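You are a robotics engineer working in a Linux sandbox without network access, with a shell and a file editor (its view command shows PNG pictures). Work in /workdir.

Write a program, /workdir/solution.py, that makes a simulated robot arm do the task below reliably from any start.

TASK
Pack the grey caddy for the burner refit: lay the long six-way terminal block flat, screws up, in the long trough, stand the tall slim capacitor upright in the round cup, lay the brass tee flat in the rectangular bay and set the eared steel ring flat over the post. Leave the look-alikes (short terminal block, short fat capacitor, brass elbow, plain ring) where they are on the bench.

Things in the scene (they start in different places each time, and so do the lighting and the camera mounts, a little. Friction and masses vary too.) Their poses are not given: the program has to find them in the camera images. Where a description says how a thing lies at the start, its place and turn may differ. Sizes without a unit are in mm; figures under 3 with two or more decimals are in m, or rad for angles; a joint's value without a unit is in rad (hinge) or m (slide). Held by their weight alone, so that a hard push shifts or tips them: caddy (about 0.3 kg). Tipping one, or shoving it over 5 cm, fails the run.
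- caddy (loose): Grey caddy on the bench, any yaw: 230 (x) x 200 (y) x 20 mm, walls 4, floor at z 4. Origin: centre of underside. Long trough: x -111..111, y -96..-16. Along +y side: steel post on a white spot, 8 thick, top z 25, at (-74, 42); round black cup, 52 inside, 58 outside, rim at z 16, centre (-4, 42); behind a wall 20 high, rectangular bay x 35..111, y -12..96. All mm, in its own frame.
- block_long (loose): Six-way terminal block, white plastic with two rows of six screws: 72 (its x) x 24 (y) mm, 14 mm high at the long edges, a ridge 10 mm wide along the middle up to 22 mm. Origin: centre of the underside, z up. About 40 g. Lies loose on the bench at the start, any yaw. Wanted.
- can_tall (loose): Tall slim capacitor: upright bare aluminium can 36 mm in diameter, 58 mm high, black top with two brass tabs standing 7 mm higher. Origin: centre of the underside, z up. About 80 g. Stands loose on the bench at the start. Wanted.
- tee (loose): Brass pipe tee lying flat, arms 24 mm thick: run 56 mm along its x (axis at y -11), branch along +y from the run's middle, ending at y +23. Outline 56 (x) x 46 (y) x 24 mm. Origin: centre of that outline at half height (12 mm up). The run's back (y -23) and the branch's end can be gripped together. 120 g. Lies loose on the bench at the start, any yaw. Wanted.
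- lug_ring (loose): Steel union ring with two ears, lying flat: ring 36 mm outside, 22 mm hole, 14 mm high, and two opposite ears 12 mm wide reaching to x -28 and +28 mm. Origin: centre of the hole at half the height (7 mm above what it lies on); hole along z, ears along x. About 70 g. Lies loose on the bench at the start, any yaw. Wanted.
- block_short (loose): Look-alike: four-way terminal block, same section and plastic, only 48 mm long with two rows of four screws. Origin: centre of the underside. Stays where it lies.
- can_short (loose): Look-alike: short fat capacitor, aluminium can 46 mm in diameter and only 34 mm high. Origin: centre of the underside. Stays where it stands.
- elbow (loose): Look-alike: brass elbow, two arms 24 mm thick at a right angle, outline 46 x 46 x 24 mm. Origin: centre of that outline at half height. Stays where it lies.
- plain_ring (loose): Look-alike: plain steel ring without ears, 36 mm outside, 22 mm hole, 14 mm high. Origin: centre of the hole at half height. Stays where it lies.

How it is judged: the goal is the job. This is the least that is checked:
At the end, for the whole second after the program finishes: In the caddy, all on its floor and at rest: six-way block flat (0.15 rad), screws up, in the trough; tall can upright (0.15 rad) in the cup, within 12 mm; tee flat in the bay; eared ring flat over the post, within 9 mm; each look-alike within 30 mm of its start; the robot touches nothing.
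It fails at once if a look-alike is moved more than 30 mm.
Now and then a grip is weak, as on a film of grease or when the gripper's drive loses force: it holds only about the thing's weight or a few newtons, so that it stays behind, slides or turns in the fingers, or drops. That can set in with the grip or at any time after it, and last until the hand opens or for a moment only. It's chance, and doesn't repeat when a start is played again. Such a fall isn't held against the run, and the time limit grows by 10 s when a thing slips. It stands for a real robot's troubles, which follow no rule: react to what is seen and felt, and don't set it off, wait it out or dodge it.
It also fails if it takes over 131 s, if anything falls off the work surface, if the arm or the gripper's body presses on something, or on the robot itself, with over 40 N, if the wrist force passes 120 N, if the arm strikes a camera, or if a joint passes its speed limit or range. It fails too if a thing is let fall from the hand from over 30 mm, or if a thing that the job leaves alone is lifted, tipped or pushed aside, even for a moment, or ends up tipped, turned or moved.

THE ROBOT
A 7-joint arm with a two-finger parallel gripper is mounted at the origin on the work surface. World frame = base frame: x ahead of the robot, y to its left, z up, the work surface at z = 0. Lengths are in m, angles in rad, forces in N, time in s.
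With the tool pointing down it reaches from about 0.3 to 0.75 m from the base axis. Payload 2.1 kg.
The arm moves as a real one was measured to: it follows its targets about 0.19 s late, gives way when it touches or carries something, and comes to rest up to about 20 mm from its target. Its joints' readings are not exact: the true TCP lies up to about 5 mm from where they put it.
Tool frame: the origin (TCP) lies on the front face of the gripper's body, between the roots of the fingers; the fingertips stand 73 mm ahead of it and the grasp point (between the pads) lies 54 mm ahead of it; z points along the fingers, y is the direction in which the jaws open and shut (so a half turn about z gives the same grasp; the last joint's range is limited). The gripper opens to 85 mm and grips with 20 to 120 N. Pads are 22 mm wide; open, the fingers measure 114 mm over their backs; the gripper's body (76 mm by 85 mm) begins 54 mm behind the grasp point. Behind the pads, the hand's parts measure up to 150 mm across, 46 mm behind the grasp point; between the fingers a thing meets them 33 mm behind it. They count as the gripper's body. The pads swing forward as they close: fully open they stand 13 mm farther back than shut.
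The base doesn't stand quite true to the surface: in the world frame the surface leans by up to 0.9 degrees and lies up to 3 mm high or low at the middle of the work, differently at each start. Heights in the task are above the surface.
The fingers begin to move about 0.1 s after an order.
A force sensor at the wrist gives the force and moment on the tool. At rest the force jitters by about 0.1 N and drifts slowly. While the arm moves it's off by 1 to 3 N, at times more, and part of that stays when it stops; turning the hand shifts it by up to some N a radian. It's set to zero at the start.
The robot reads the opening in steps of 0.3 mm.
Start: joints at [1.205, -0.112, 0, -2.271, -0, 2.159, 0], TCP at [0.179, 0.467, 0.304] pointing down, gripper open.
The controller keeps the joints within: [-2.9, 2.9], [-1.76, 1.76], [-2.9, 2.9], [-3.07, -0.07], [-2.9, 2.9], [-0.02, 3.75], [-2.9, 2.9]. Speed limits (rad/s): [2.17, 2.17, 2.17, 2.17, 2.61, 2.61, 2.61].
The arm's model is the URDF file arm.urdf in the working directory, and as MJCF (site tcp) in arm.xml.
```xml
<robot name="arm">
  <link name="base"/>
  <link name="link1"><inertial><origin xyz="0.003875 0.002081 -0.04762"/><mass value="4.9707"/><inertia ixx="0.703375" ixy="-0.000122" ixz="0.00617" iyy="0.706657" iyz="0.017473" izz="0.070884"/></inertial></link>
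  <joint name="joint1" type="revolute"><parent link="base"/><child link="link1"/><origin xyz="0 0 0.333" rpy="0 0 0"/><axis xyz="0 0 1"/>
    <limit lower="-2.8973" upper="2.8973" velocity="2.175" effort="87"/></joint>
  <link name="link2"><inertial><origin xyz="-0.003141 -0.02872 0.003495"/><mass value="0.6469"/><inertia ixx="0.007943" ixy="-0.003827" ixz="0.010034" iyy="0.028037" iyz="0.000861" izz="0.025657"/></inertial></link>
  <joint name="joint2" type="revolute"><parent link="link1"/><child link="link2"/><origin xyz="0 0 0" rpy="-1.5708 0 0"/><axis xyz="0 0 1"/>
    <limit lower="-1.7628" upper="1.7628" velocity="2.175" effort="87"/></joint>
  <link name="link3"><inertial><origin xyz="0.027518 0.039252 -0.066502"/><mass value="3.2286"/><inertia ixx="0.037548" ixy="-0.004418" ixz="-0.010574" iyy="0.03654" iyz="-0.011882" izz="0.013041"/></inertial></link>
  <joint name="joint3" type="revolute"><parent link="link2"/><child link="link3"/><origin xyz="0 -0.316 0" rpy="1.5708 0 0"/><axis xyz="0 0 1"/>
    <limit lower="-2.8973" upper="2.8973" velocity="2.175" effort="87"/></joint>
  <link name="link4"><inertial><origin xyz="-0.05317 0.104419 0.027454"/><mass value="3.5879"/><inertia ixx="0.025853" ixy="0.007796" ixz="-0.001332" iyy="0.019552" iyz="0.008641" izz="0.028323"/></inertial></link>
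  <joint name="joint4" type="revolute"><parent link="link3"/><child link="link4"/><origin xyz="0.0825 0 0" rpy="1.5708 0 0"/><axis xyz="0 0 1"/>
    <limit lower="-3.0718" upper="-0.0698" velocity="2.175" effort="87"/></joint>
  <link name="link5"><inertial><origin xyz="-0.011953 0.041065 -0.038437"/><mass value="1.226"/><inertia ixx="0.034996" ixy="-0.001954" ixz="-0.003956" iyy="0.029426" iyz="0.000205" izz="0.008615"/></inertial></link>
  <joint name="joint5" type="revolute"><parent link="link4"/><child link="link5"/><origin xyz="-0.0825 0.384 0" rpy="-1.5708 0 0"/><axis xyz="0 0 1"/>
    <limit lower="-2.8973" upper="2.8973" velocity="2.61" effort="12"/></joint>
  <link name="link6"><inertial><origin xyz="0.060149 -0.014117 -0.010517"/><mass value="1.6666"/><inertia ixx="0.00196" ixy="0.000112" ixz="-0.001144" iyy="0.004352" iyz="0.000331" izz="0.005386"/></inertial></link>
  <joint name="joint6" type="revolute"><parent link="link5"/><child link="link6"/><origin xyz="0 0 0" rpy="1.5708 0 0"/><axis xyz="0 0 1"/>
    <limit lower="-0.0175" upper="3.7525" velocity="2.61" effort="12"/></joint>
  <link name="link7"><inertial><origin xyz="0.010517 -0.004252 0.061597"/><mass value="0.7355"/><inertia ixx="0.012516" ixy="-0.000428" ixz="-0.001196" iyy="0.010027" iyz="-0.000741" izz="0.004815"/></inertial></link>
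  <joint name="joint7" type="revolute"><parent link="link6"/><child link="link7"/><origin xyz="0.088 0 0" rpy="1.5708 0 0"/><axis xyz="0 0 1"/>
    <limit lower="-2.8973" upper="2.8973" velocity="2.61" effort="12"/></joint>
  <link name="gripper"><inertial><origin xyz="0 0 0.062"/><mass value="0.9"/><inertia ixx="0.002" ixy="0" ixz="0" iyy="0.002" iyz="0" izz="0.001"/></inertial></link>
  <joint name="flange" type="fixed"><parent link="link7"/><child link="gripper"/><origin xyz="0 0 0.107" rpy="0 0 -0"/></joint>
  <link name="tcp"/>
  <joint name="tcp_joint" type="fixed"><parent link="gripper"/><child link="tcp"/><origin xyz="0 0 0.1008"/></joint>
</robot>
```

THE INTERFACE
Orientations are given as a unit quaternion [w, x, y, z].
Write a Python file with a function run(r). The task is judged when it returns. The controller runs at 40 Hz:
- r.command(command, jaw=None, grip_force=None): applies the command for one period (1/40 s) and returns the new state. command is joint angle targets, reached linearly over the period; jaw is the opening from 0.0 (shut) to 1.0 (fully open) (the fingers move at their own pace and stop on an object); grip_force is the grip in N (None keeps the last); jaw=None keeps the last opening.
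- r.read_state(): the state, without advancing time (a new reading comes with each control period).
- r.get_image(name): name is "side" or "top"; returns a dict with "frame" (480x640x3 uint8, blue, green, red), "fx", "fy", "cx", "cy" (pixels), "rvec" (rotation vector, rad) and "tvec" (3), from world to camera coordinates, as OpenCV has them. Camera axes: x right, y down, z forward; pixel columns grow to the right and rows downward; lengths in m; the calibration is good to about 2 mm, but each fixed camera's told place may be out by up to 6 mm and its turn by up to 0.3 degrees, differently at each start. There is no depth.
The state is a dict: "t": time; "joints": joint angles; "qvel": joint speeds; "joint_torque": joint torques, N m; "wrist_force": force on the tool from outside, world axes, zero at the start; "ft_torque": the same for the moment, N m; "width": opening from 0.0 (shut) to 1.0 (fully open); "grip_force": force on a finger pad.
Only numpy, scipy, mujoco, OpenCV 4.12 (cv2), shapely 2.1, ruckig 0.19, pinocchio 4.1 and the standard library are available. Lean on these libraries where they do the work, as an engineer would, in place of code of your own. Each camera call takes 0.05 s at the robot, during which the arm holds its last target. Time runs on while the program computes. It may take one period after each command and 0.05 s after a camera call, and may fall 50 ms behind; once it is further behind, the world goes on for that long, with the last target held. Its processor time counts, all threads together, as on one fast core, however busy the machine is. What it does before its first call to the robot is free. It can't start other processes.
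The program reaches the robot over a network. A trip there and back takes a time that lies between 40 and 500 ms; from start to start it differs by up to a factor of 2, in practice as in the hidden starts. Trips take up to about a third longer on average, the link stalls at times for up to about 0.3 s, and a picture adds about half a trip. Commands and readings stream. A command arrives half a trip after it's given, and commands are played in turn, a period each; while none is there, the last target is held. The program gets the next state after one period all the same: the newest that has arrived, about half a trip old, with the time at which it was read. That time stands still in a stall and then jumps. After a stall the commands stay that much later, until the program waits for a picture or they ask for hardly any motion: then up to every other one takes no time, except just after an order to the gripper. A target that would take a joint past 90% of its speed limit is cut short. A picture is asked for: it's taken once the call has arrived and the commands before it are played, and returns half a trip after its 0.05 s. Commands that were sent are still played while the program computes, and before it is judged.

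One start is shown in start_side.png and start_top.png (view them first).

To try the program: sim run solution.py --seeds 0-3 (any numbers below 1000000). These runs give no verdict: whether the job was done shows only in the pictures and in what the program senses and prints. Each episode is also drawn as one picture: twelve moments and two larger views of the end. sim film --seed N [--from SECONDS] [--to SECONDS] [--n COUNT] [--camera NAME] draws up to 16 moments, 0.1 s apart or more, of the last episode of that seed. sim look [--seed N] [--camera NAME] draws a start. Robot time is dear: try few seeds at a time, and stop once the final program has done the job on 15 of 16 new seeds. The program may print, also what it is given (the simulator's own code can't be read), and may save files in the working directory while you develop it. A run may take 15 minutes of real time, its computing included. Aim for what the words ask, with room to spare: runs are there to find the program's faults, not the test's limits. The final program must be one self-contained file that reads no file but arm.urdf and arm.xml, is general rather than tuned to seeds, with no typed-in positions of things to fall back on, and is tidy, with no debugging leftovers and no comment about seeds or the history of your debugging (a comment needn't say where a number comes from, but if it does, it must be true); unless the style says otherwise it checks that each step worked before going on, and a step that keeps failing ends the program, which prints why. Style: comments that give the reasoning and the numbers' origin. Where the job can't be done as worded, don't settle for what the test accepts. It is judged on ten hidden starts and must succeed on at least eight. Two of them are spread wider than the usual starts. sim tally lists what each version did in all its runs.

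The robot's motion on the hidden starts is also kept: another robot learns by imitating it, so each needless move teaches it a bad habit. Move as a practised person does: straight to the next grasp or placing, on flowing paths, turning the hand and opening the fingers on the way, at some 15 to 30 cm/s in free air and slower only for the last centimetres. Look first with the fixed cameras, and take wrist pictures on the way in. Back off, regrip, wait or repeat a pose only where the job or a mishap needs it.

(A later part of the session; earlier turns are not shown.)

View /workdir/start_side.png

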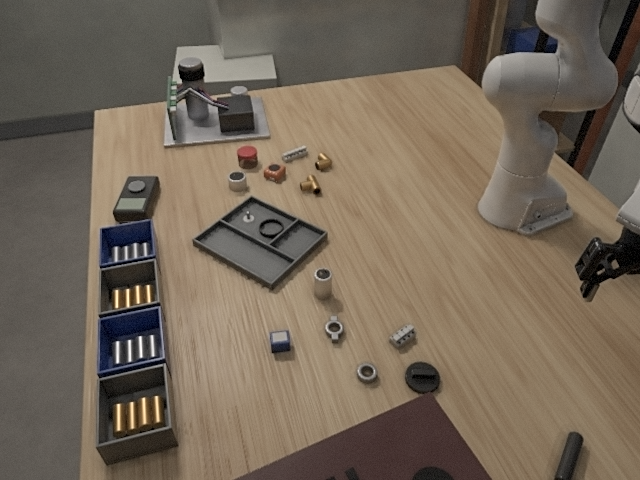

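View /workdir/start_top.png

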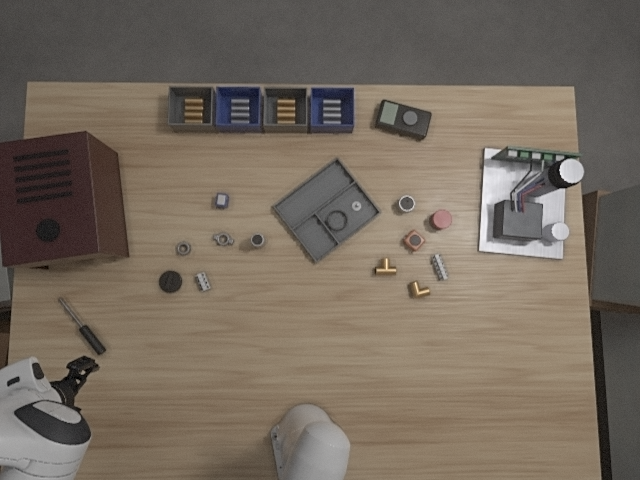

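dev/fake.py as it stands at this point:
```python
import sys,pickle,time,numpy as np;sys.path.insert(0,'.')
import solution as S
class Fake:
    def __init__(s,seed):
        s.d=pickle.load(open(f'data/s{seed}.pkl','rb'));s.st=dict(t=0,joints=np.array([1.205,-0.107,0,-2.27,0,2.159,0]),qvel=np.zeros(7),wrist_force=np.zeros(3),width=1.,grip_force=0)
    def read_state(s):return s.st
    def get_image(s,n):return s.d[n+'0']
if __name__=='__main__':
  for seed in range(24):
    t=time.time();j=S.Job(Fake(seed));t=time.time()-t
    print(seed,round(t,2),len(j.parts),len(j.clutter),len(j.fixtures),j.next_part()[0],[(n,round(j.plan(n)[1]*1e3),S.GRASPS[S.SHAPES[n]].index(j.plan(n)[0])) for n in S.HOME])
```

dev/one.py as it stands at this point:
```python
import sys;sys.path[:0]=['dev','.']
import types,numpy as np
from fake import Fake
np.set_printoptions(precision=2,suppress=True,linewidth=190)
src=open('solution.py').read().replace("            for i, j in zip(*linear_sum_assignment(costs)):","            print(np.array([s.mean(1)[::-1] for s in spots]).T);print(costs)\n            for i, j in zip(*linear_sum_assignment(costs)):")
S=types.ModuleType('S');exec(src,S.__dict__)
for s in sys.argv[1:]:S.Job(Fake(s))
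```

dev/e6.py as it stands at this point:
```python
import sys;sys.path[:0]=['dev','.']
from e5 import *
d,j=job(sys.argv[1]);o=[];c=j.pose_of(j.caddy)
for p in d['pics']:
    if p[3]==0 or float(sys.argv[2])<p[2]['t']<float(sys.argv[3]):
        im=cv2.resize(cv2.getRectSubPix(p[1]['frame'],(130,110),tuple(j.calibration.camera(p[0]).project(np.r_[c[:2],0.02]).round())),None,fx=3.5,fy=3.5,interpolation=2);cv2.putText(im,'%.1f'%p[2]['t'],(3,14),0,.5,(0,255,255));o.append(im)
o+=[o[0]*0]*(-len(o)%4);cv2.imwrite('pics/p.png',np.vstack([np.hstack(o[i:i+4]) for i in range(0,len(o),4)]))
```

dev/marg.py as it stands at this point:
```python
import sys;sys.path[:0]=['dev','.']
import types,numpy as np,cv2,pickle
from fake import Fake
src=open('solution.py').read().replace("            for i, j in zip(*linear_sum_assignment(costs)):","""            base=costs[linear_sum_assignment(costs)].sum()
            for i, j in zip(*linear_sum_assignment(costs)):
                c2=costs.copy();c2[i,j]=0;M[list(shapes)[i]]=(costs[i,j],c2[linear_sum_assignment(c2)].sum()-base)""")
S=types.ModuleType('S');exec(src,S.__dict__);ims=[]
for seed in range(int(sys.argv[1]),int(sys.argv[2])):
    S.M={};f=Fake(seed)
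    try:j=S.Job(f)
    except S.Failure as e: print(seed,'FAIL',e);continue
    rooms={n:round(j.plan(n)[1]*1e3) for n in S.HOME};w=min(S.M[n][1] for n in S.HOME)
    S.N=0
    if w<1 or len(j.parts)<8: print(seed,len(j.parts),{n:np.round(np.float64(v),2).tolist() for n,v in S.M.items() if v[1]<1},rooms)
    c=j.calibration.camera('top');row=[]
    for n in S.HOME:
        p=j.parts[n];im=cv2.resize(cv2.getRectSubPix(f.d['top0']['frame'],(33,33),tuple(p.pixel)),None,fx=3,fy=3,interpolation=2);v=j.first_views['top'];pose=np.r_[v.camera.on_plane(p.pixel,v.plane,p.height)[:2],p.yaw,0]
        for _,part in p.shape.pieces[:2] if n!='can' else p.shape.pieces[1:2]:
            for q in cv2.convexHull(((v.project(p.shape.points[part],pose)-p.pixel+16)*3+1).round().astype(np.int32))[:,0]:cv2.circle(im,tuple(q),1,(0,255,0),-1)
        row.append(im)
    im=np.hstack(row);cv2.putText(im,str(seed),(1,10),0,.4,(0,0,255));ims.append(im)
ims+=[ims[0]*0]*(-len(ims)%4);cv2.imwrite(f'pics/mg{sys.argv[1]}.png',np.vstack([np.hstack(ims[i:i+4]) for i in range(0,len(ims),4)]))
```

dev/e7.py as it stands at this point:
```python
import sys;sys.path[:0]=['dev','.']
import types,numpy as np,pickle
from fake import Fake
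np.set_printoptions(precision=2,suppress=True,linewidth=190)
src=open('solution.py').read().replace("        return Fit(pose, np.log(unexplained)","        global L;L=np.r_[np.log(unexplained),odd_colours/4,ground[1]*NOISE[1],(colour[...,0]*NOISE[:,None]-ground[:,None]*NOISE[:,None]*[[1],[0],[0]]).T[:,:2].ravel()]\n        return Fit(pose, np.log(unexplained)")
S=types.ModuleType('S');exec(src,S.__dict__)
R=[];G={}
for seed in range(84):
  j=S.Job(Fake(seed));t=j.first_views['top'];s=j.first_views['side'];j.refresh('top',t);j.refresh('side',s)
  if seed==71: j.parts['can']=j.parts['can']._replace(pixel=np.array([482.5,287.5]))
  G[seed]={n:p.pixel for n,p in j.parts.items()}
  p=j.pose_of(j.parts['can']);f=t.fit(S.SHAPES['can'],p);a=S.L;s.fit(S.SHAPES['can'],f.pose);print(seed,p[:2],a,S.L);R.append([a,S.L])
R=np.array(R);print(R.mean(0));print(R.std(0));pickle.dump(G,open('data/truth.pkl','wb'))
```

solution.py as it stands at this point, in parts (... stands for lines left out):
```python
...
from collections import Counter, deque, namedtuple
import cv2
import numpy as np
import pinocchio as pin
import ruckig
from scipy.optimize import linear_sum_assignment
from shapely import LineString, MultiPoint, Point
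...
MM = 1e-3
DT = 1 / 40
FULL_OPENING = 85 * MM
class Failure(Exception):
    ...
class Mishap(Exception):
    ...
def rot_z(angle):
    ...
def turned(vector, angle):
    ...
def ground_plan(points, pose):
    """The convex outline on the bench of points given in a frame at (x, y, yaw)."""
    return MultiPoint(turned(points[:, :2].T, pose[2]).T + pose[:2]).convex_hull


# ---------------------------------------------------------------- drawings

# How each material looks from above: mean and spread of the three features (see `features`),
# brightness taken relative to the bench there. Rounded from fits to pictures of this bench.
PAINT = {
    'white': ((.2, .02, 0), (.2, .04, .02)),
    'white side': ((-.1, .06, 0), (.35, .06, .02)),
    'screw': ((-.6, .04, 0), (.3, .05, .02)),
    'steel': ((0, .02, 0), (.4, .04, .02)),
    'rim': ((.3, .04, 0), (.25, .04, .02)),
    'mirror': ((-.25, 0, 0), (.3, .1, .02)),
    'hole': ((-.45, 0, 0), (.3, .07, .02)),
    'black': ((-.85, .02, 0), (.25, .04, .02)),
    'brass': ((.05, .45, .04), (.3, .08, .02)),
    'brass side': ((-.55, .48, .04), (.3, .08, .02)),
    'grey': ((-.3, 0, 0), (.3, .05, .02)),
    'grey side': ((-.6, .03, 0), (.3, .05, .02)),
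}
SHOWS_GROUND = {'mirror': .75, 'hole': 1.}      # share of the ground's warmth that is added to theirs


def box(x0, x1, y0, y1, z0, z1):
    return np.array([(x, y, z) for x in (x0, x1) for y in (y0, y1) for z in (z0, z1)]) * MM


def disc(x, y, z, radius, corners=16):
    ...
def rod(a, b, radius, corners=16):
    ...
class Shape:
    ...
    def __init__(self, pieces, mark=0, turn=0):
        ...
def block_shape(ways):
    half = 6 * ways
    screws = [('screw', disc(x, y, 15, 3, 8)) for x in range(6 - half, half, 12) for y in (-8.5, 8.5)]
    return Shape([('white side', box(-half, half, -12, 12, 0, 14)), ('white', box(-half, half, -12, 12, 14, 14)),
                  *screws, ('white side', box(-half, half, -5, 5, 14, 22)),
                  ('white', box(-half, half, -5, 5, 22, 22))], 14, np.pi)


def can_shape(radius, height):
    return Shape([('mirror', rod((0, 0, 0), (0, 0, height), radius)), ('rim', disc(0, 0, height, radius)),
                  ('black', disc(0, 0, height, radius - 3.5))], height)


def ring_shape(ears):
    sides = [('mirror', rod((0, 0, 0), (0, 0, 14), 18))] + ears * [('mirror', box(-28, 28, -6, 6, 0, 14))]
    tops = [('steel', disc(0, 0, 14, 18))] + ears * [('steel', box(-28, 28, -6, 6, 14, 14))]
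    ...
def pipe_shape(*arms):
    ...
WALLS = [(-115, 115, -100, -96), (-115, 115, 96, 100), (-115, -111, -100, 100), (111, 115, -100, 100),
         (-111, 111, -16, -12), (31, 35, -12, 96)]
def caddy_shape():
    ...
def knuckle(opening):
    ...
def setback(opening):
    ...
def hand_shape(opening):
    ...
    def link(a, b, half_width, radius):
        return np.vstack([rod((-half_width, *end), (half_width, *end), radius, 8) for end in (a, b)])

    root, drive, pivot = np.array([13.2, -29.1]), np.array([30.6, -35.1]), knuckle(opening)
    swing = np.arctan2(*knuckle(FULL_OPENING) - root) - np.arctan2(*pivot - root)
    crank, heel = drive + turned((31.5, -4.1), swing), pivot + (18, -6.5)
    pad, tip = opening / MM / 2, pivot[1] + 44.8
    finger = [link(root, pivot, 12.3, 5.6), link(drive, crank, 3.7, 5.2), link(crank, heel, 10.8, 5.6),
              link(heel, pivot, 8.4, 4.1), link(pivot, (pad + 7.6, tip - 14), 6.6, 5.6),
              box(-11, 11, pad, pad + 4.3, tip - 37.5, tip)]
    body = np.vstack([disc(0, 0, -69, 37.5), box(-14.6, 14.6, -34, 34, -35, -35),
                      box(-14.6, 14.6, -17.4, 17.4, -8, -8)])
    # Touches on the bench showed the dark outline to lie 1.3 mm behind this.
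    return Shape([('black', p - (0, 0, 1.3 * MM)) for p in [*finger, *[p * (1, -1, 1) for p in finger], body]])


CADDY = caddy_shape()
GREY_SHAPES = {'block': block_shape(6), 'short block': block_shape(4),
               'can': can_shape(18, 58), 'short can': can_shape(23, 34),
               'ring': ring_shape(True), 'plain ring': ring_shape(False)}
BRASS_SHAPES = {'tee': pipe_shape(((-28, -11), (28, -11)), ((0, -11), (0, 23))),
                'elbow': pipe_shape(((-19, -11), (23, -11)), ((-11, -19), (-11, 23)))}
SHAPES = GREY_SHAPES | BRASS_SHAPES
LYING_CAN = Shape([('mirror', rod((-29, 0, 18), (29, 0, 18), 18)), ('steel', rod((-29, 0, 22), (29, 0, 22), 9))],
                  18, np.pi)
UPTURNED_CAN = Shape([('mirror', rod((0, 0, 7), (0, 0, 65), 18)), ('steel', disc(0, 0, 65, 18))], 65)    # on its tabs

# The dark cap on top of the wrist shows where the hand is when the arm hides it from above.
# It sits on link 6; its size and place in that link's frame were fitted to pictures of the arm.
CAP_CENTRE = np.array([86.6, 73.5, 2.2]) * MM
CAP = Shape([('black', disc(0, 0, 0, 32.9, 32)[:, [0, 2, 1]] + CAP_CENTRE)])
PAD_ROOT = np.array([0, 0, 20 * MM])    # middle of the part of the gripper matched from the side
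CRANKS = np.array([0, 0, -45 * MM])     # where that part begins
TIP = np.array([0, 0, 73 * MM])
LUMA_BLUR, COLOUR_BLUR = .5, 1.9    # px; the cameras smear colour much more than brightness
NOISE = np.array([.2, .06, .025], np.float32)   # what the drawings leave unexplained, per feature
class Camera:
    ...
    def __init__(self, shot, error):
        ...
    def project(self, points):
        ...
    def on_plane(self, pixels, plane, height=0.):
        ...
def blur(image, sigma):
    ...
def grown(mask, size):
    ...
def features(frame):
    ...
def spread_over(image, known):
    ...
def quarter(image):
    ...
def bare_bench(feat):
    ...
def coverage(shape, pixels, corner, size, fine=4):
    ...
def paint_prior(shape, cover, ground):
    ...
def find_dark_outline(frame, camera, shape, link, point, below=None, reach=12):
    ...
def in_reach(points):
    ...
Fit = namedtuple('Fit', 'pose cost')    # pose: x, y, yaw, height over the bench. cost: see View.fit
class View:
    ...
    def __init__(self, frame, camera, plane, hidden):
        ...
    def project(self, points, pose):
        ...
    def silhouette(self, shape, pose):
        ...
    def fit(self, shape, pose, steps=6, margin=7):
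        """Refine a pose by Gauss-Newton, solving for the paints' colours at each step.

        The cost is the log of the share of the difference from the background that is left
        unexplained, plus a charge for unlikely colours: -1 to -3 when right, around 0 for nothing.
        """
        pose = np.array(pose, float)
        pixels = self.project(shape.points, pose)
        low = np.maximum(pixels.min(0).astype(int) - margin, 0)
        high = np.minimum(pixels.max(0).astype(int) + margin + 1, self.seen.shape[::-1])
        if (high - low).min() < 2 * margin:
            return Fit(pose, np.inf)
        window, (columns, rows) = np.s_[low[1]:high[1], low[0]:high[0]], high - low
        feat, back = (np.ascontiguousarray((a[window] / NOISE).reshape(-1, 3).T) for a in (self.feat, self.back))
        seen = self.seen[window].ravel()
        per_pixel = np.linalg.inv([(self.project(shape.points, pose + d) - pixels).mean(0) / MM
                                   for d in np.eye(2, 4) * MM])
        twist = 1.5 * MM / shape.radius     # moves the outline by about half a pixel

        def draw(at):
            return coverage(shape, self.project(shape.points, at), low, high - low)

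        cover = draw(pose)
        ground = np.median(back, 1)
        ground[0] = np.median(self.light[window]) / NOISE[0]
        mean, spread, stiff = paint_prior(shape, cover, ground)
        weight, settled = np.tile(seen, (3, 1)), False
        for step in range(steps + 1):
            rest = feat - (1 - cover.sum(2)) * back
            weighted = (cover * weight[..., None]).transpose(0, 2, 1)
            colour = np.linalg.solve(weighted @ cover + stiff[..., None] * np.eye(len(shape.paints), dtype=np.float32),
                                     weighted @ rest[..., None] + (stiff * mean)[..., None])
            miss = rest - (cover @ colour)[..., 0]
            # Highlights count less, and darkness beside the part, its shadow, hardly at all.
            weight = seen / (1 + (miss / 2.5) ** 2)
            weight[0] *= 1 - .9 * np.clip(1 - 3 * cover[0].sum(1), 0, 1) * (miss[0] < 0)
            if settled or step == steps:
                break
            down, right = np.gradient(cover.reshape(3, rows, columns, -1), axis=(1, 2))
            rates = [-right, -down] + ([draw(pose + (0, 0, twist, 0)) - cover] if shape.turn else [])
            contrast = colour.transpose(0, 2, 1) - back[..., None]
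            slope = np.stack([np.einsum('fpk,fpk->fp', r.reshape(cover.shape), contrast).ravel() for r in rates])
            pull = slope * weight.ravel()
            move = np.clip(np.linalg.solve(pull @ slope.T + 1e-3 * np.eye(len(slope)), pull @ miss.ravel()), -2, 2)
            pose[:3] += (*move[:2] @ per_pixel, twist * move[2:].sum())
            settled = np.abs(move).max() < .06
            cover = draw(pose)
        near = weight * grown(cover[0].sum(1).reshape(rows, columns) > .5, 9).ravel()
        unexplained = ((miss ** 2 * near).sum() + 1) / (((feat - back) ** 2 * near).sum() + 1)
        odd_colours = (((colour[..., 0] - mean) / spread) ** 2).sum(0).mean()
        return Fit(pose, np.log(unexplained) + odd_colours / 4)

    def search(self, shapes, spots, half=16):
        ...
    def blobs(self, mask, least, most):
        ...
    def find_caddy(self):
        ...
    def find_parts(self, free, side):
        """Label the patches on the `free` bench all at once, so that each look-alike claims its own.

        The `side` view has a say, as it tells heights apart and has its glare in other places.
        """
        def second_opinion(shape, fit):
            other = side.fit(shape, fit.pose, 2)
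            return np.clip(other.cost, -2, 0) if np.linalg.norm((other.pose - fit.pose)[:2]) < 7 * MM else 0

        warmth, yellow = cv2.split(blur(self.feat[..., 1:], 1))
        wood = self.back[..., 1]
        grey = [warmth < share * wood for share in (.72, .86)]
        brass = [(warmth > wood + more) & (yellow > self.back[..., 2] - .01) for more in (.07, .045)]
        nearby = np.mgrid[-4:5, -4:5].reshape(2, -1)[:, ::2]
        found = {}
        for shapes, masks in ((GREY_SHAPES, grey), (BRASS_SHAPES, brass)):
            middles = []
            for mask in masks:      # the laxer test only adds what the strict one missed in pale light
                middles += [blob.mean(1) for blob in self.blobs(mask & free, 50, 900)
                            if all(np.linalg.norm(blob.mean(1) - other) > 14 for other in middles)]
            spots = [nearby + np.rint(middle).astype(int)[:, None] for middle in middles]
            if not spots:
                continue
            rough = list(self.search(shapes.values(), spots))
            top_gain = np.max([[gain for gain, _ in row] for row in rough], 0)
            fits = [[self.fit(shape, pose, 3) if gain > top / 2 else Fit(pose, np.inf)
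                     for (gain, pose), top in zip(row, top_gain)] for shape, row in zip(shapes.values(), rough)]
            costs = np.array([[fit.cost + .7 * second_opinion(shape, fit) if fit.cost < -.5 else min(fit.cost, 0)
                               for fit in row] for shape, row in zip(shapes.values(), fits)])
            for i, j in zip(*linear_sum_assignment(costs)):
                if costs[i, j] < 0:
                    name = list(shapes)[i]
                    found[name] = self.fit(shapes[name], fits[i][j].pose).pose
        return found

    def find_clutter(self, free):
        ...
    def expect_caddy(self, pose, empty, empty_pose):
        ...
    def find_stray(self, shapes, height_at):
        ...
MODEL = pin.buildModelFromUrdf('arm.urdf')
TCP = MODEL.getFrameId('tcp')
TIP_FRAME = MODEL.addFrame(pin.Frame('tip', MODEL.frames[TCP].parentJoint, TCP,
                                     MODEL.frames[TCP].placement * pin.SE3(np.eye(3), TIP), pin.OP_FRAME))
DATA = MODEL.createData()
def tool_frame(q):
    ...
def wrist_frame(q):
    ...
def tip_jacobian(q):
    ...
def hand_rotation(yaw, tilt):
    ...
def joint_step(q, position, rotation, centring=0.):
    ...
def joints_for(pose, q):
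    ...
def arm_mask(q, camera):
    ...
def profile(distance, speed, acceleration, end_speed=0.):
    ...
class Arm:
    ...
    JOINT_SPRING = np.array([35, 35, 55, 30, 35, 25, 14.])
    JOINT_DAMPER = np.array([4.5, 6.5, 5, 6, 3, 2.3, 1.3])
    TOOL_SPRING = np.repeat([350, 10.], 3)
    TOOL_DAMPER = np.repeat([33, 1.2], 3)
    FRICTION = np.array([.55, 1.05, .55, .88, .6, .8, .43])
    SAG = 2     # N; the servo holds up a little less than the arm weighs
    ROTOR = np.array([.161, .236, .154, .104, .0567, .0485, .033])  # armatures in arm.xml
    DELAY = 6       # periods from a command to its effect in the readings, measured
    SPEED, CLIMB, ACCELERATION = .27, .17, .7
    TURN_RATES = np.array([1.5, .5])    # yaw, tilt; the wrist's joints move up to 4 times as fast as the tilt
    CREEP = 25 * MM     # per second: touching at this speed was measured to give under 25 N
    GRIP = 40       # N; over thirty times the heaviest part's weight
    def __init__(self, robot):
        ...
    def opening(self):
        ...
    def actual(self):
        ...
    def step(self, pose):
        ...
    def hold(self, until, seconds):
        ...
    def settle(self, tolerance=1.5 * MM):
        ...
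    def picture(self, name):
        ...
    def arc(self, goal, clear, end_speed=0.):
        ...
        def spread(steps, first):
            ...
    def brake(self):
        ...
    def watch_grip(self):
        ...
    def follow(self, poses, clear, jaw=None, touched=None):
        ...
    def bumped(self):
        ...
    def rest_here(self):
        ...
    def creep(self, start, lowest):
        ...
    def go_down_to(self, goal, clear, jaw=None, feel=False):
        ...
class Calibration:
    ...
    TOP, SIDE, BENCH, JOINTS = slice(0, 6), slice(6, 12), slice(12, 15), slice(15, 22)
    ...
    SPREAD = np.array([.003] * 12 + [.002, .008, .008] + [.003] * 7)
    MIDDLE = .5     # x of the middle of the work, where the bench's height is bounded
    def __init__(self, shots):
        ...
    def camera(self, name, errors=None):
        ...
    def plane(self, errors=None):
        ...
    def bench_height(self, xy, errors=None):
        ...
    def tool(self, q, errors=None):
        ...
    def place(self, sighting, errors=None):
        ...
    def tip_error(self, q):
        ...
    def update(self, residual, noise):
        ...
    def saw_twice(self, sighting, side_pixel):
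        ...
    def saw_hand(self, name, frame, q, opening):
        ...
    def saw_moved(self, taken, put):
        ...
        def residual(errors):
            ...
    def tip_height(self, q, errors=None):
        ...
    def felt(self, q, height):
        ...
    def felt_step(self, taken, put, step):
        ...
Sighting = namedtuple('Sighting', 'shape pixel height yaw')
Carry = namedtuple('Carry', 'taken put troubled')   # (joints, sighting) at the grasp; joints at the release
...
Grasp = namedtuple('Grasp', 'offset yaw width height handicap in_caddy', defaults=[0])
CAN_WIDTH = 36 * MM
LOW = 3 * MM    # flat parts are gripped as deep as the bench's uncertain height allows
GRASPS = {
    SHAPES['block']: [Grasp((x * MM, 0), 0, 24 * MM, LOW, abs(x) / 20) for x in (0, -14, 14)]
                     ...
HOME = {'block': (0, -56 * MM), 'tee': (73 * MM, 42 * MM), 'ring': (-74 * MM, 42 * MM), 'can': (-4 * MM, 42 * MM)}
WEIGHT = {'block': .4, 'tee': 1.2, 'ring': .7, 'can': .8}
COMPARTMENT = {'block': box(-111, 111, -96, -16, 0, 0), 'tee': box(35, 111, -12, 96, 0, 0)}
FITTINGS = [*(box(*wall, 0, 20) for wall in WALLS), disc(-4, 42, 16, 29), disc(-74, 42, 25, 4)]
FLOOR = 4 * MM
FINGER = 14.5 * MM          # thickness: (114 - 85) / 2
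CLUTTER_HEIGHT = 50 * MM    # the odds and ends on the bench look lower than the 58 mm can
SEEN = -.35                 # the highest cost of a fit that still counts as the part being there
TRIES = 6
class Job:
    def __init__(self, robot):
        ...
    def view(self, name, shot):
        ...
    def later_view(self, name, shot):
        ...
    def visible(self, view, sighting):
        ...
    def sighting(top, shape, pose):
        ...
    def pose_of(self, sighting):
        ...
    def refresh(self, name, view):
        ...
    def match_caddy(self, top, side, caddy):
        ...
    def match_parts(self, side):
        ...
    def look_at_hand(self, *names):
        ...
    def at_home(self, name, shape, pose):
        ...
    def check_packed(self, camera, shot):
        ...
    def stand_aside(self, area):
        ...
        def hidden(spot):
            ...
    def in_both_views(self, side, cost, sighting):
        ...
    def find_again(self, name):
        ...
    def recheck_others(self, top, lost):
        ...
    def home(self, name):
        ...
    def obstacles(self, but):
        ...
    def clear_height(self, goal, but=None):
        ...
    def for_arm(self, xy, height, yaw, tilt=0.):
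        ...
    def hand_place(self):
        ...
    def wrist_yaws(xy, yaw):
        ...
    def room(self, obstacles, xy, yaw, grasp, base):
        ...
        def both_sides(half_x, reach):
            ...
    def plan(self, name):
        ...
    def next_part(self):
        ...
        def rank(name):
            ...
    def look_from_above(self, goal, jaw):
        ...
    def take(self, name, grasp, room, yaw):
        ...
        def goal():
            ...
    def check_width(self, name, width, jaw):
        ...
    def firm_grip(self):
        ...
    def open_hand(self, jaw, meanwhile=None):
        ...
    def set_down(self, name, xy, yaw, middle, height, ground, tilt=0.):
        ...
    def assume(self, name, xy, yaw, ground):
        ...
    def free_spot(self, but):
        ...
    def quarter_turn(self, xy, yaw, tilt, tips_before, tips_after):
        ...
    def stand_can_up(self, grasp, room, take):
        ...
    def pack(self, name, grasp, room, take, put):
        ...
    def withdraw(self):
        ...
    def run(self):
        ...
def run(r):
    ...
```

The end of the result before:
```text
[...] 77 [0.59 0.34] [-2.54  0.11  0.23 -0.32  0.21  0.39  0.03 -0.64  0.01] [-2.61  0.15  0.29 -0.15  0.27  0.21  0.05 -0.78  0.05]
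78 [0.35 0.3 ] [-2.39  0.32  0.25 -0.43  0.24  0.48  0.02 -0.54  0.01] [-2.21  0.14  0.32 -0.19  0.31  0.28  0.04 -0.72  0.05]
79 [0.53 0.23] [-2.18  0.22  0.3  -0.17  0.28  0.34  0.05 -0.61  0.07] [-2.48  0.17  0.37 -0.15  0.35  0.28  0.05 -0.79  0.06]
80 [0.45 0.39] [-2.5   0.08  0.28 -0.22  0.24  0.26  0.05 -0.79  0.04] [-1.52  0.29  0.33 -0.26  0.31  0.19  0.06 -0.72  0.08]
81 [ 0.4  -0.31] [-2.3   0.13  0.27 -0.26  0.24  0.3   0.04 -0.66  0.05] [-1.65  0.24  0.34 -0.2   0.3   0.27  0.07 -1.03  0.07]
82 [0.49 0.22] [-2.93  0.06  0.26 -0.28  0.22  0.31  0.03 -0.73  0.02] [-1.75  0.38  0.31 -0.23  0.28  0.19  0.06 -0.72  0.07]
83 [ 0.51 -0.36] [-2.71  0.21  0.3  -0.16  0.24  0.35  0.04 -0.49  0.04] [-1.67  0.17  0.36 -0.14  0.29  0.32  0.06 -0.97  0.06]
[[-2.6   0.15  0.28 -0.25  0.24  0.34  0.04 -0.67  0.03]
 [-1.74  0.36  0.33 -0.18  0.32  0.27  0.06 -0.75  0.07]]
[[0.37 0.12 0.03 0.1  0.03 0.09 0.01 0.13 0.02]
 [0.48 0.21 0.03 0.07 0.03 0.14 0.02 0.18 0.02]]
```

```bash
cd /workdir; export OPENBLAS_NUM_THREADS=1; cat > dev/e8.py <<'P'
import sys;sys.path[:0]=['dev','.']
import types,numpy as np,pickle,cv2
from fake import Fake
src=open('solution.py').read().replace("        return Fit(pose, np.log(unexplained)","        global L;L=[a.reshape(3,rows,columns) for a in (feat-back,feat-miss-back,miss,near)]\n        return Fit(pose, np.log(unexplained)")
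S=types.ModuleType('S');exec(src,S.__dict__);out=[]
for seed in (71,72,42):
  j=S.Job(Fake(seed));t=j.first_views['top']
  if seed==71: j.parts['can']=j.parts['can']._replace(pixel=np.array([482.5,287.5]))
  p=j.pose_of(j.parts['can']);f=t.fit(S.SHAPES['can'],p);print(f,p)
  out.append(np.vstack([np.hstack([cv2.resize(np.clip(128+30*a[k],0,255).astype(np.uint8),(150,130),interpolation=0) for a in S.L]) for k in (0,1)]))
cv2.imwrite('pics/p.png',np.vstack(out))
P
python dev/e8.py
```

View /workdir/pics/p.png

```text
Fit(pose=array([ 0.36430912, -0.44632526,  0.        ,  0.        ]), cost=np.float32(0.104429066)) [ 0.36213868 -0.44621532  0.          0.        ]
Fit(pose=array([0.4113661 , 0.45172682, 0.        , 0.        ]), cost=np.float32(-1.529273)) [0.41122962 0.45043215 0.         0.        ]
Fit(pose=array([ 0.30742738, -0.34483404,  0.        ,  0.        ]), cost=np.float32(-1.8706864)) [ 0.30652244 -0.34608316  0.          0.        ]
```

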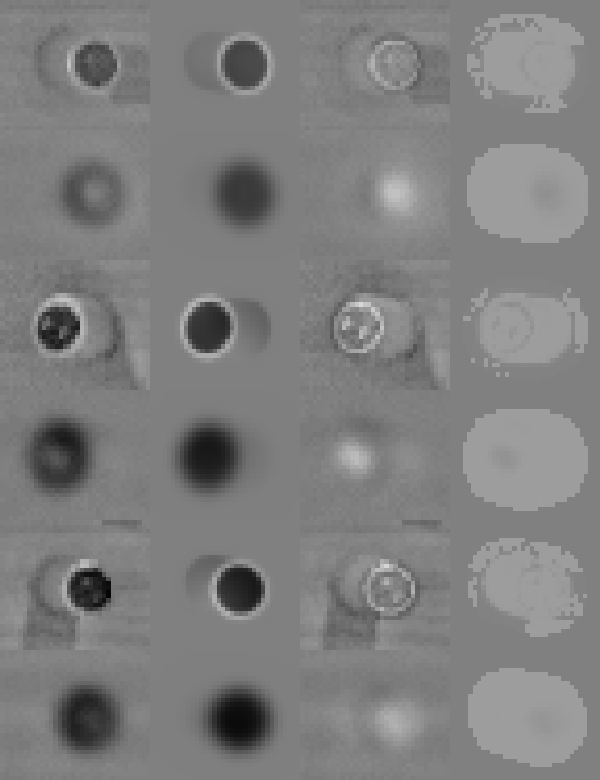

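```bash
cd /workdir; export OPENBLAS_NUM_THREADS=1; cp solution.py dev/sol_b.py; python - <<'P'
exec(open('dev/ed.py').read())
rep("""    'brass': ((""","""    'tabs': ((-.6, .15, 0), (.35, .15, .03)),
    'brass': ((""")
rep("""def can_shape(radius, height):
""","""def can_shape(radius, height):
    \"\"\"The brass tabs are too thin to show as more than a warm patch in the black top.\"\"\"
""")
rep("('black', disc(0, 0, height, radius - 3.5))], height)","('black', disc(0, 0, height, radius - 3.5)), ('tabs', disc(0, 0, height + 3, 8, 8))], height)")
rep("{'mirror': .75,","{'mirror': .85,")
rep("'black': ((-.85, .02, 0)","'black': ((-.8, .02, 0)")
save()
P
cat > dev/marg2.py <<'P'
import sys;sys.path[:0]=['dev','.']
import types,numpy as np,pickle,time
from fake import Fake
from multiprocessing import Pool
src=open('solution.py').read().replace("            for i, j in zip(*linear_sum_assignment(costs)):","""            base=costs[linear_sum_assignment(costs)].sum()
            for i, j in zip(*linear_sum_assignment(costs)):
                c2=costs.copy();c2[i,j]=0;M[list(shapes)[i]]=(costs[i,j],c2[linear_sum_assignment(c2)].sum()-base)""")
for a in sys.argv[1:]:
    x,y=a.split('=>');assert x in src;src=src.replace(x,y)
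S=types.ModuleType('S');exec(src,S.__dict__);G=pickle.load(open('data/truth.pkl','rb'))
def f(seed):
    S.M={}
    try:j=S.Job(Fake(seed))
    except S.Failure as e: return seed,{},[str(e)]
    return seed,{n:S.M[n][1] for n in S.HOME},[n for n in G[seed] if n not in j.parts or np.linalg.norm(j.parts[n].pixel-G[seed][n])>3]
R=Pool(4).map(f,range(84))
print('wrong',[(s,w) for s,m,w in R if w])
for n in S.HOME:print(n,[(s,round(float(v),2)) for v,s in sorted((m[n],s) for s,m,w in R if m)[:7]])
P
nproc; python dev/marg2.py; python dev/marg2.py '.7 * second=>0 * second';  python dev/marg2.py '.7 * second=>.35 * second'; python dev/one.py 71
```

```text
4
wrong [(71, ['can'])]
block [(59, 1.05), (28, 1.4), (41, 1.46), (62, 1.5), (82, 1.57), (49, 1.6), (40, 1.68)]
tee [(13, 0.15), (3, 0.51), (12, 0.62), (44, 0.63), (48, 0.64), (7, 0.66), (18, 0.97)]
ring [(25, 0.18), (78, 0.33), (30, 0.61), (65, 0.61), (53, 0.77), (70, 0.77), (59, 0.89)]
can [(72, 0.44), (71, 0.5), (28, 1.12), (34, 1.33), (42, 1.51), (58, 1.53), (15, 1.69)]
wrong [(25, ['ring']), (70, ['plain ring']), (71, ['can'])]
block [(73, 1.42), (69, 1.48), (38, 1.56), (74, 1.67), (80, 1.67), (59, 1.69), (32, 1.72)]
tee [(12, 0.48), (7, 0.49), (3, 0.71), (18, 0.71), (78, 0.72), (63, 0.73), (65, 0.73)]
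ring [(65, 0.2), (70, 0.35), (60, 0.4), (53, 0.58), (25, 0.68), (19, 0.69), (28, 0.71)]
can [(70, 0.23), (60, 0.34), (32, 0.4), (72, 0.44), (71, 0.5), (15, 0.61), (74, 0.72)]
wrong [(25, ['ring']), (70, ['plain ring']), (71, ['can'])]
block [(28, 1.58), (59, 1.73), (49, 1.75), (82, 1.77), (69, 1.85), (8, 1.9), (73, 1.93)]
tee [(12, 0.55), (7, 0.57), (13, 0.57), (3, 0.61), (18, 0.84), (48, 0.84), (65, 0.85)]
ring [(25, 0.25), (70, 0.4), (65, 0.41), (78, 0.52), (53, 0.67), (60, 0.71), (30, 1.02)]
can [(72, 0.44), (71, 0.5), (70, 1.01), (32, 1.08), (34, 1.14), (28, 1.17), (42, 1.22)]
[[396. 187. 206. 403. 184. 413. 243.  98. 481.]
 [149. 194. 231. 240. 270. 272. 281. 320. 287.]]
[[-0.66 -0.63 -1.95  0.   -1.17  0.   -4.57  0.    0.  ]
 [-1.11 -1.04 -3.99 -1.35 -1.65  0.   -3.21  0.    0.  ]
 [-1.98 -0.28 -0.61 -0.89 -1.08  0.   -0.45 -0.59  0.  ]
 [-4.04 -0.87 -0.51  0.   -1.84  0.    0.    0.    0.  ]
 [-1.67  0.   -1.99 -4.13 -1.8  -1.84 -1.38 -1.24 -0.41]
 [-1.72  0.   -1.32 -2.9  -0.45 -3.35 -0.48 -0.79 -1.03]]
[[243. 241.]
 [190. 232.]]
[[-2.43 -1.45]
 [-1.89 -2.39]]
```

```bash
cd /workdir; export OPENBLAS_NUM_THREADS=1; python dev/marg2.py 'if gain > top / 2 else=>if gain > top / 2 or not shape.turn else'; python dev/one.py 25 70 13 78; python dev/fake.py | tail -4
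python - <<'P'
import pickle,cv2,numpy as np
cv2.imwrite('pics/p.png',np.vstack([np.hstack([pickle.load(open(f'data/s{s}.pkl','rb'))[k]['frame'] for k in ('top0','side0')]) for s in (25,13,70)]))
P
```

View /workdir/pics/p.png

```text
wrong []
block [(59, 1.05), (28, 1.4), (41, 1.46), (62, 1.5), (82, 1.57), (49, 1.6), (40, 1.68)]
tee [(13, 0.15), (3, 0.51), (12, 0.62), (44, 0.63), (48, 0.64), (7, 0.66), (18, 0.97)]
ring [(25, 0.18), (78, 0.33), (30, 0.61), (65, 0.61), (53, 0.77), (70, 0.77), (59, 0.89)]
can [(71, 0.25), (72, 0.44), (28, 1.12), (34, 1.33), (42, 1.51), (58, 1.53), (15, 1.69)]
[[436. 392. 193. 416. 160. 475. 186. 231. 100.]
 [185. 200. 205. 247. 256. 273. 276. 280. 323.]]
[[-0.71 -0.53 -1.43 -3.36  0.    0.   -0.3   0.   -0.31]
 [-0.94 -0.71 -3.64 -2.   -0.9  -0.86 -0.87 -0.33 -0.3 ]
 [-1.46 -1.93 -1.06 -0.66 -3.42 -0.95 -0.14 -1.27 -0.73]
 [-1.94 -3.88 -0.88 -0.47 -1.01 -0.66 -0.78 -0.47 -0.92]
 [-2.3  -1.6  -2.07 -0.78 -1.59 -2.11  0.   -2.37 -1.73]
 [-1.87 -1.47 -1.41 -0.45 -2.19 -2.75  0.   -3.53 -1.49]]
[[225. 210.]
 [195. 250.]]
[[-3.1  -1.87]
 [-2.49 -2.99]]
[[413. 178. 228. 437. 385. 175. 217.  98. 193.]
 [178. 200. 204. 200. 233. 233. 270. 326. 273.]]
[[-0.48  0.   -1.16  0.   -0.42 -1.72 -4.19  0.    0.  ]
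 [-0.94 -0.08 -1.35 -0.9  -1.69 -4.94 -2.78  0.    0.  ]
 [-1.87 -1.53 -0.29 -3.52 -1.04 -1.26 -0.7  -0.63  0.  ]
 [-3.81 -2.39 -1.59 -1.08 -0.7  -0.93 -0.55  0.    0.  ]
 [-1.6  -2.35  0.   -1.56 -3.45 -2.08 -1.42 -1.46  0.  ]
 [-1.55 -1.9   0.   -2.09 -2.57 -1.32 -1.11 -0.9  -2.22]]
[[387. 386.]
 [167. 202.]]
[[-1.77 -3.02]
 [-2.34 -2.43]]
[[440. 188. 236. 389. 194. 221. 176. 400. 392.  96.]
 [195. 205. 207. 237. 237. 244. 263. 264. 287. 323.]]
[[-0.72 -0.83  0.   -4.76 -0.78  0.   -1.59 -2.92  0.   -0.23]
 [-0.32 -1.52 -0.54 -3.26 -1.2   0.   -1.87 -4.53 -0.97 -0.37]
 [ 0.   -0.8  -1.23 -0.53 -1.63  0.   -0.95 -0.87 -3.99 -0.78]
 [-0.95 -0.64  0.   -0.42 -3.68  0.   -2.28 -1.22 -1.24 -0.72]
 [ 0.   -3.47 -2.36 -0.39 -1.04  0.   -0.19 -2.49 -1.66 -0.88]
 [ 0.   -2.49 -3.5  -0.16  0.    0.    0.   -1.29 -2.19 -0.81]]
[[429. 198.]
 [241. 289.]]
[[-1.83 -1.94]
 [-2.46 -2.42]]
[[406. 427. 159. 446. 226. 404. 449. 200.  97. 219.]
 [202. 222. 250. 249. 270. 282. 288. 294. 318. 220.]]
[[-0.57  0.   -0.78 -0.3  -0.47 -2.4  -4.99  0.   -0.05  0.  ]
 [-0.64 -0.88 -1.22  0.    0.   -4.17 -3.45 -1.17  0.    0.  ]
 [-1.68 -1.64 -0.99 -0.73  0.   -0.91 -0.69 -3.58 -1.1   0.  ]
 [-4.16 -0.99 -0.89 -1.33 -0.44 -0.8   0.   -1.24 -1.36  0.  ]
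 [-1.05 -2.85 -1.42  0.    0.   -2.48 -1.52 -1.42 -1.09  0.  ]
 [-0.78 -3.7  -0.8   0.    0.   -1.58 -0.35 -1.68 -0.81  0.  ]]
[[214. 170.]
 [184. 212.]]
[[-2.39 -2.14]
 [-3.2  -1.88]]
20 1.0 8 6 11850 block [('block', 14, 0), ('tee', 48, 0), ('ring', 24, 0), ('can', 14, 5)]
21 1.15 8 10 11581 block [('block', 34, 0), ('tee', 37, 0), ('ring', 52, 0), ('can', 82, 5)]
22 1.07 8 10 11382 tee [('block', 11, 1), ('tee', 83, 0), ('ring', 23, 0), ('can', 15, 5)]
23 1.26 8 10 11831 block [('block', 45, 0), ('tee', 40, 0), ('ring', 5, 2), ('can', 35, 5)]
```

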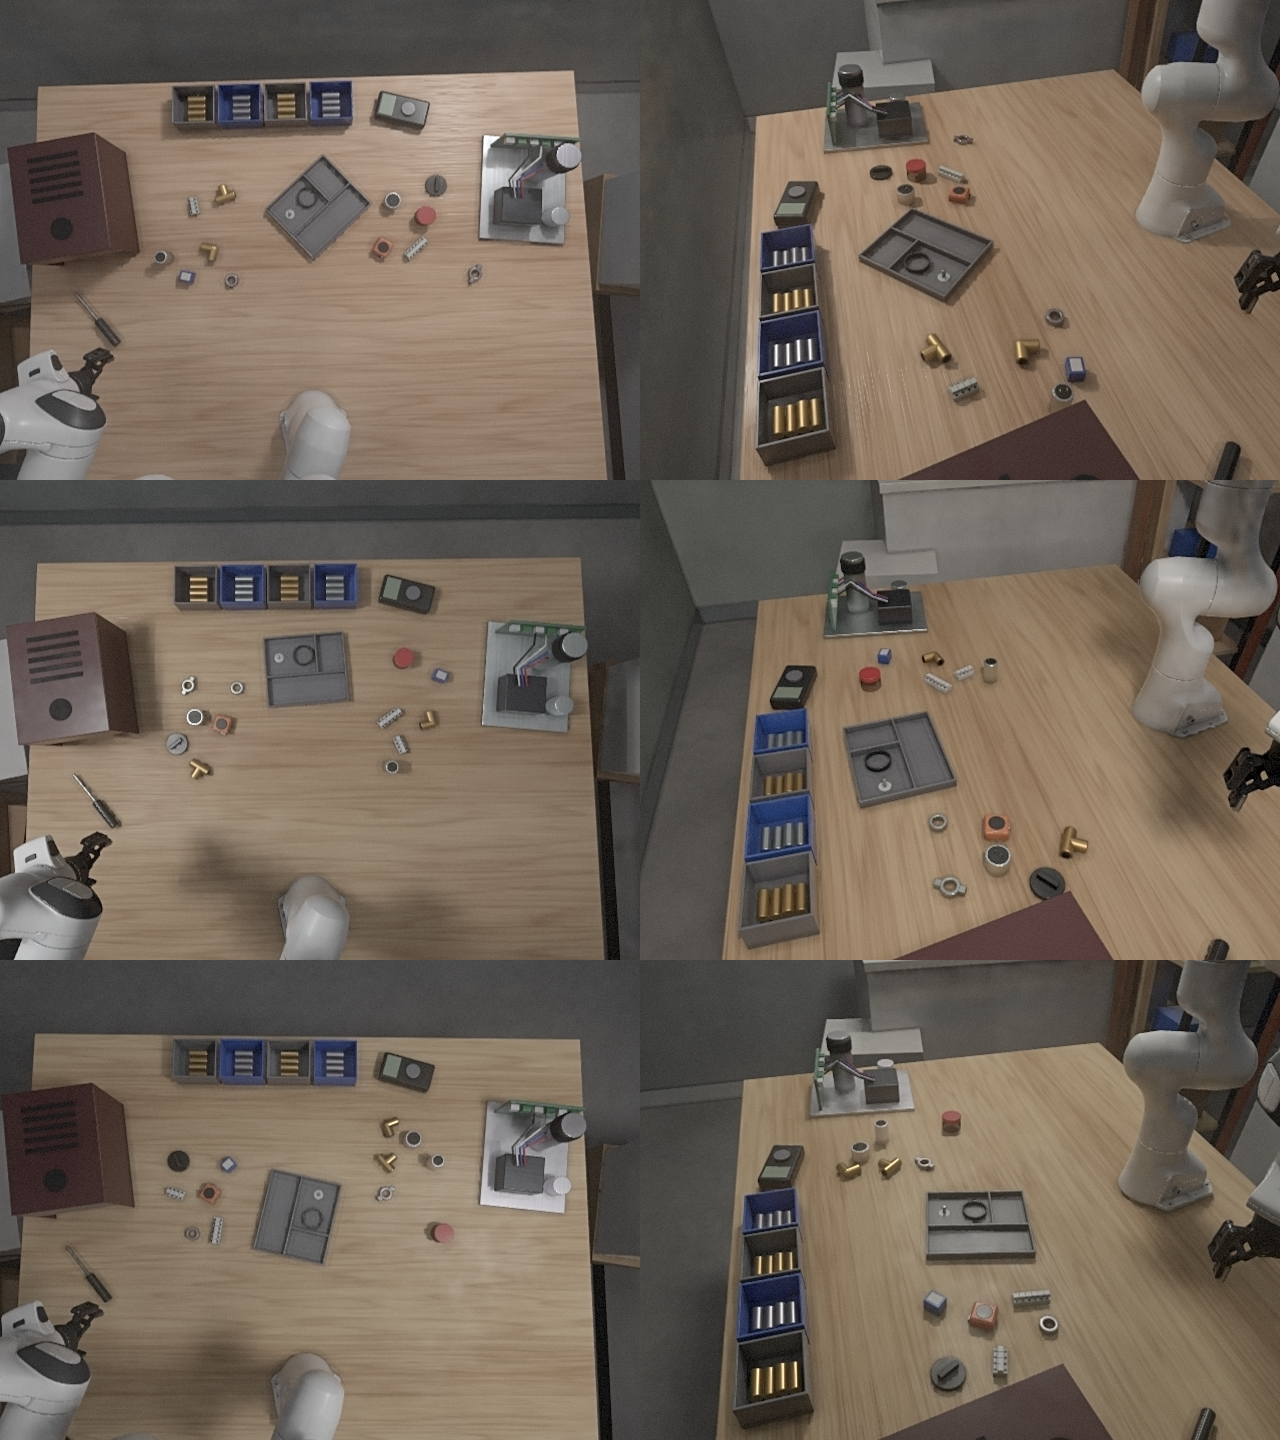

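```bash
cd /workdir; export OPENBLAS_NUM_THREADS=1; python - <<'P'
import pickle,numpy as np
G=pickle.load(open('data/truth.pkl','rb'));G[25]['ring']=np.array([475.,273.5]);pickle.dump(G,open('data/truth.pkl','wb'))
P
cat > dev/e8.py <<'P'
import sys;sys.path[:0]=['dev','.']
import types,numpy as np,pickle,cv2
from fake import Fake
np.set_printoptions(precision=2,suppress=True,linewidth=190)
src=open('solution.py').read().replace("        return Fit(pose, np.log(unexplained)","        global L,C;C=(np.log(unexplained),odd_colours/4);L=[a.reshape(3,rows,columns) for a in (feat-back,feat-miss-back,miss)]\n        return Fit(pose, np.log(unexplained)")
S=types.ModuleType('S');exec(src,S.__dict__);out=[]
for seed in (13,3,12,7):
  j=S.Job(Fake(seed));t=j.first_views['top'];s=j.first_views['side'];j.refresh('top',t);j.refresh('side',s)
  for n in ('tee','elbow'):
    p=j.pose_of(j.parts[n]);row=[]
    for v in (t,s):
      f=v.fit(S.SHAPES[n],p);print(seed,n,np.array(S.C),end=' ')
      row.append(np.hstack([cv2.resize(np.clip(128+20*a[k],0,255).astype(np.uint8),(100,100),interpolation=0) for k in (0,1) for a in S.L]))
    print();out.append(np.hstack(row))
cv2.imwrite('pics/p.png',np.vstack(out))
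for seed,px in ((25,(436,185)),(70,(178,200)),(13,(176,263)),(71,(184,270))):
  t=S.Job(Fake(seed)).first_views['top'];p=t.camera.on_plane(np.array(px,float),t.plane,.012)
  for h in (10,16):
    print(seed,h,[round(float(t.fit(S.Shape([('grey side',S.rod((0,0,0),(0,0,h),r)),('grey side',S.disc(0,0,h,r))],h),(*p[:2],0,0)).cost),2) for r in range(22,34,2)])
P
python dev/e8.py
```

View /workdir/pics/p.png

```text
13 tee [-2.03  0.09] 13 tee [-1.7   0.14] 
13 elbow [-1.77  0.05] 13 elbow [-1.2   0.14] 
3 tee [-1.94  0.15] 3 tee [-2.07  0.21] 
3 elbow [-1.64  0.14] 3 elbow [-1.85  0.22] 
12 tee [-1.29  0.12] 12 tee [-0.77  0.31] 
12 elbow [-1.32  0.1 ] 12 elbow [-1.25  0.57] 
7 tee [-1.62  0.07] 7 tee [-0.8   1.67] 
7 elbow [-1.53  0.06] 7 elbow [-1.91  0.21] 
25 10 [-2.13, -2.45, -2.64, -2.62, -2.66, -2.32]
25 16 [-2.25, -2.52, -2.66, -2.62, -2.56, -2.1]
70 10 [-2.11, -2.22, -2.26, -2.27, -2.39, -1.84]
70 16 [-2.14, -2.24, -2.28, -2.34, -2.21, -1.58]
13 10 [-0.84, -1.13, -1.51, -1.86, -1.94, -1.82]
13 16 [-0.94, -1.26, -1.63, -1.9, -1.89, -1.73]
71 10 [-1.33, -1.59, -1.81, -1.91, -1.89, -1.76]
71 16 [-1.41, -1.67, -1.84, -1.89, -1.86, -1.67]
```

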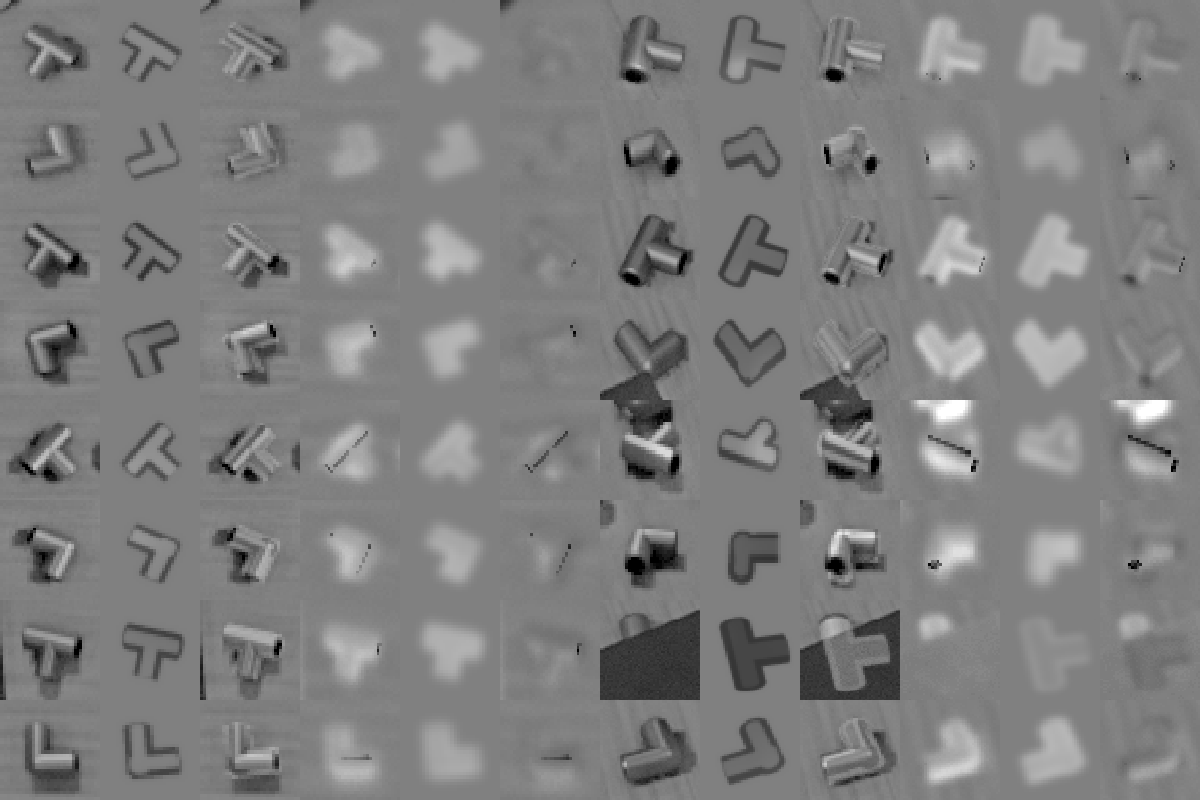

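```bash
cd /workdir; export OPENBLAS_NUM_THREADS=1; python - <<'P'
exec(open('dev/ed.py').read())
rep("""SHAPES = GREY_SHAPES | BRASS_SHAPES
""","""SHAPES = GREY_SHAPES | BRASS_SHAPES
# A grey knob among the odds and ends on the bench can pass for a ring or a can. Size fitted to pictures.
DECOYS = {'knob': Shape([('grey side', rod((0, 0, 0), (0, 0, 12), 28))], 12)}
""")
rep("((GREY_SHAPES, grey), (BRASS","((GREY_SHAPES | DECOYS, grey), (BRASS")
rep("""            fits = [[self.fit(shape, pose, 3) if gain > top / 2 else Fit(pose, np.inf)
""","""            # Hopeless pairs are skipped to save time, but not for round shapes: the cans' sides, left
            # out of the rough search, may be most of what shows of them.
            fits = [[self.fit(shape, pose, 3) if gain > top / 2 or not shape.turn else Fit(pose, np.inf)
""")
rep("""                if costs[i, j] < 0:
                    name = list(shapes)[i]
""","""                name = list(shapes)[i]
                if costs[i, j] < 0 and name not in DECOYS:
""")
save()
P
python dev/marg2.py; python dev/marg2.py '< 7 * MM else 0=>< 70 * MM else 0'; python dev/marg2.py '< 7 * MM else 0=>< 70 * MM else 0' '.7 * second=>.5 * second';  python dev/marg2.py '< 7 * MM else 0=>< 70 * MM else 0' 'fit.pose, 2)=>fit.pose, 1)'; python dev/fake.py | tail -4
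```

```text
wrong []
block [(59, 1.05), (28, 1.4), (41, 1.46), (62, 1.5), (82, 1.57), (49, 1.6), (40, 1.68)]
tee [(13, 0.15), (3, 0.51), (12, 0.62), (44, 0.63), (48, 0.64), (7, 0.66), (18, 0.97)]
ring [(78, 0.33), (25, 0.38), (30, 0.61), (65, 0.61), (53, 0.77), (59, 0.89), (77, 1.03)]
can [(71, 0.75), (72, 0.75), (28, 1.12), (15, 1.76), (32, 1.81), (74, 1.91), (3, 2.02)]
wrong []
block [(28, 1.4), (82, 1.57), (49, 1.6), (45, 1.91), (8, 1.93), (0, 2.09), (69, 2.1)]
tee [(12, 0.62), (7, 0.66), (18, 0.97), (65, 0.97), (63, 0.99), (20, 1.01), (76, 1.04)]
ring [(78, 0.33), (65, 0.61), (53, 0.77), (59, 0.89), (28, 1.34), (73, 1.5), (0, 1.53)]
can [(71, 0.75), (72, 0.75), (28, 1.12), (15, 1.76), (32, 1.81), (74, 1.91), (3, 2.02)]
wrong []
block [(28, 1.5), (82, 1.68), (49, 1.69), (8, 1.91), (69, 1.96), (45, 2.04), (0, 2.09)]
tee [(12, 0.58), (7, 0.61), (18, 0.89), (65, 0.9), (63, 0.91), (20, 0.94), (78, 0.96)]
ring [(78, 0.44), (65, 0.5), (53, 0.71), (59, 1.01), (28, 1.16), (70, 1.3), (19, 1.31)]
can [(71, 0.57), (72, 0.79), (28, 1.15), (32, 1.42), (74, 1.58), (15, 1.68), (47, 1.84)]
wrong []
block [(28, 1.43), (82, 1.62), (49, 1.67), (45, 1.97), (8, 2.02), (69, 2.1), (0, 2.1)]
tee [(12, 0.65), (7, 0.68), (78, 0.9), (18, 0.95), (65, 0.97), (63, 0.99), (81, 1.01)]
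ring [(78, 0.32), (65, 0.67), (59, 0.79), (53, 0.89), (28, 1.29), (19, 1.35), (0, 1.43)]
can [(71, 0.62), (72, 0.87), (28, 1.43), (32, 1.81), (15, 1.83), (74, 1.9), (3, 1.95)]
20 1.28 8 6 11850 block [('block', 14, 0), ('tee', 48, 0), ('ring', 24, 0), ('can', 14, 5)]
21 1.24 8 10 11581 block [('block', 34, 0), ('tee', 37, 0), ('ring', 52, 0), ('can', 82, 5)]
22 1.06 8 10 11382 tee [('block', 11, 1), ('tee', 83, 0), ('ring', 23, 0), ('can', 15, 5)]
23 1.1 8 10 11831 block [('block', 45, 0), ('tee', 40, 0), ('ring', 5, 2), ('can', 35, 5)]
```

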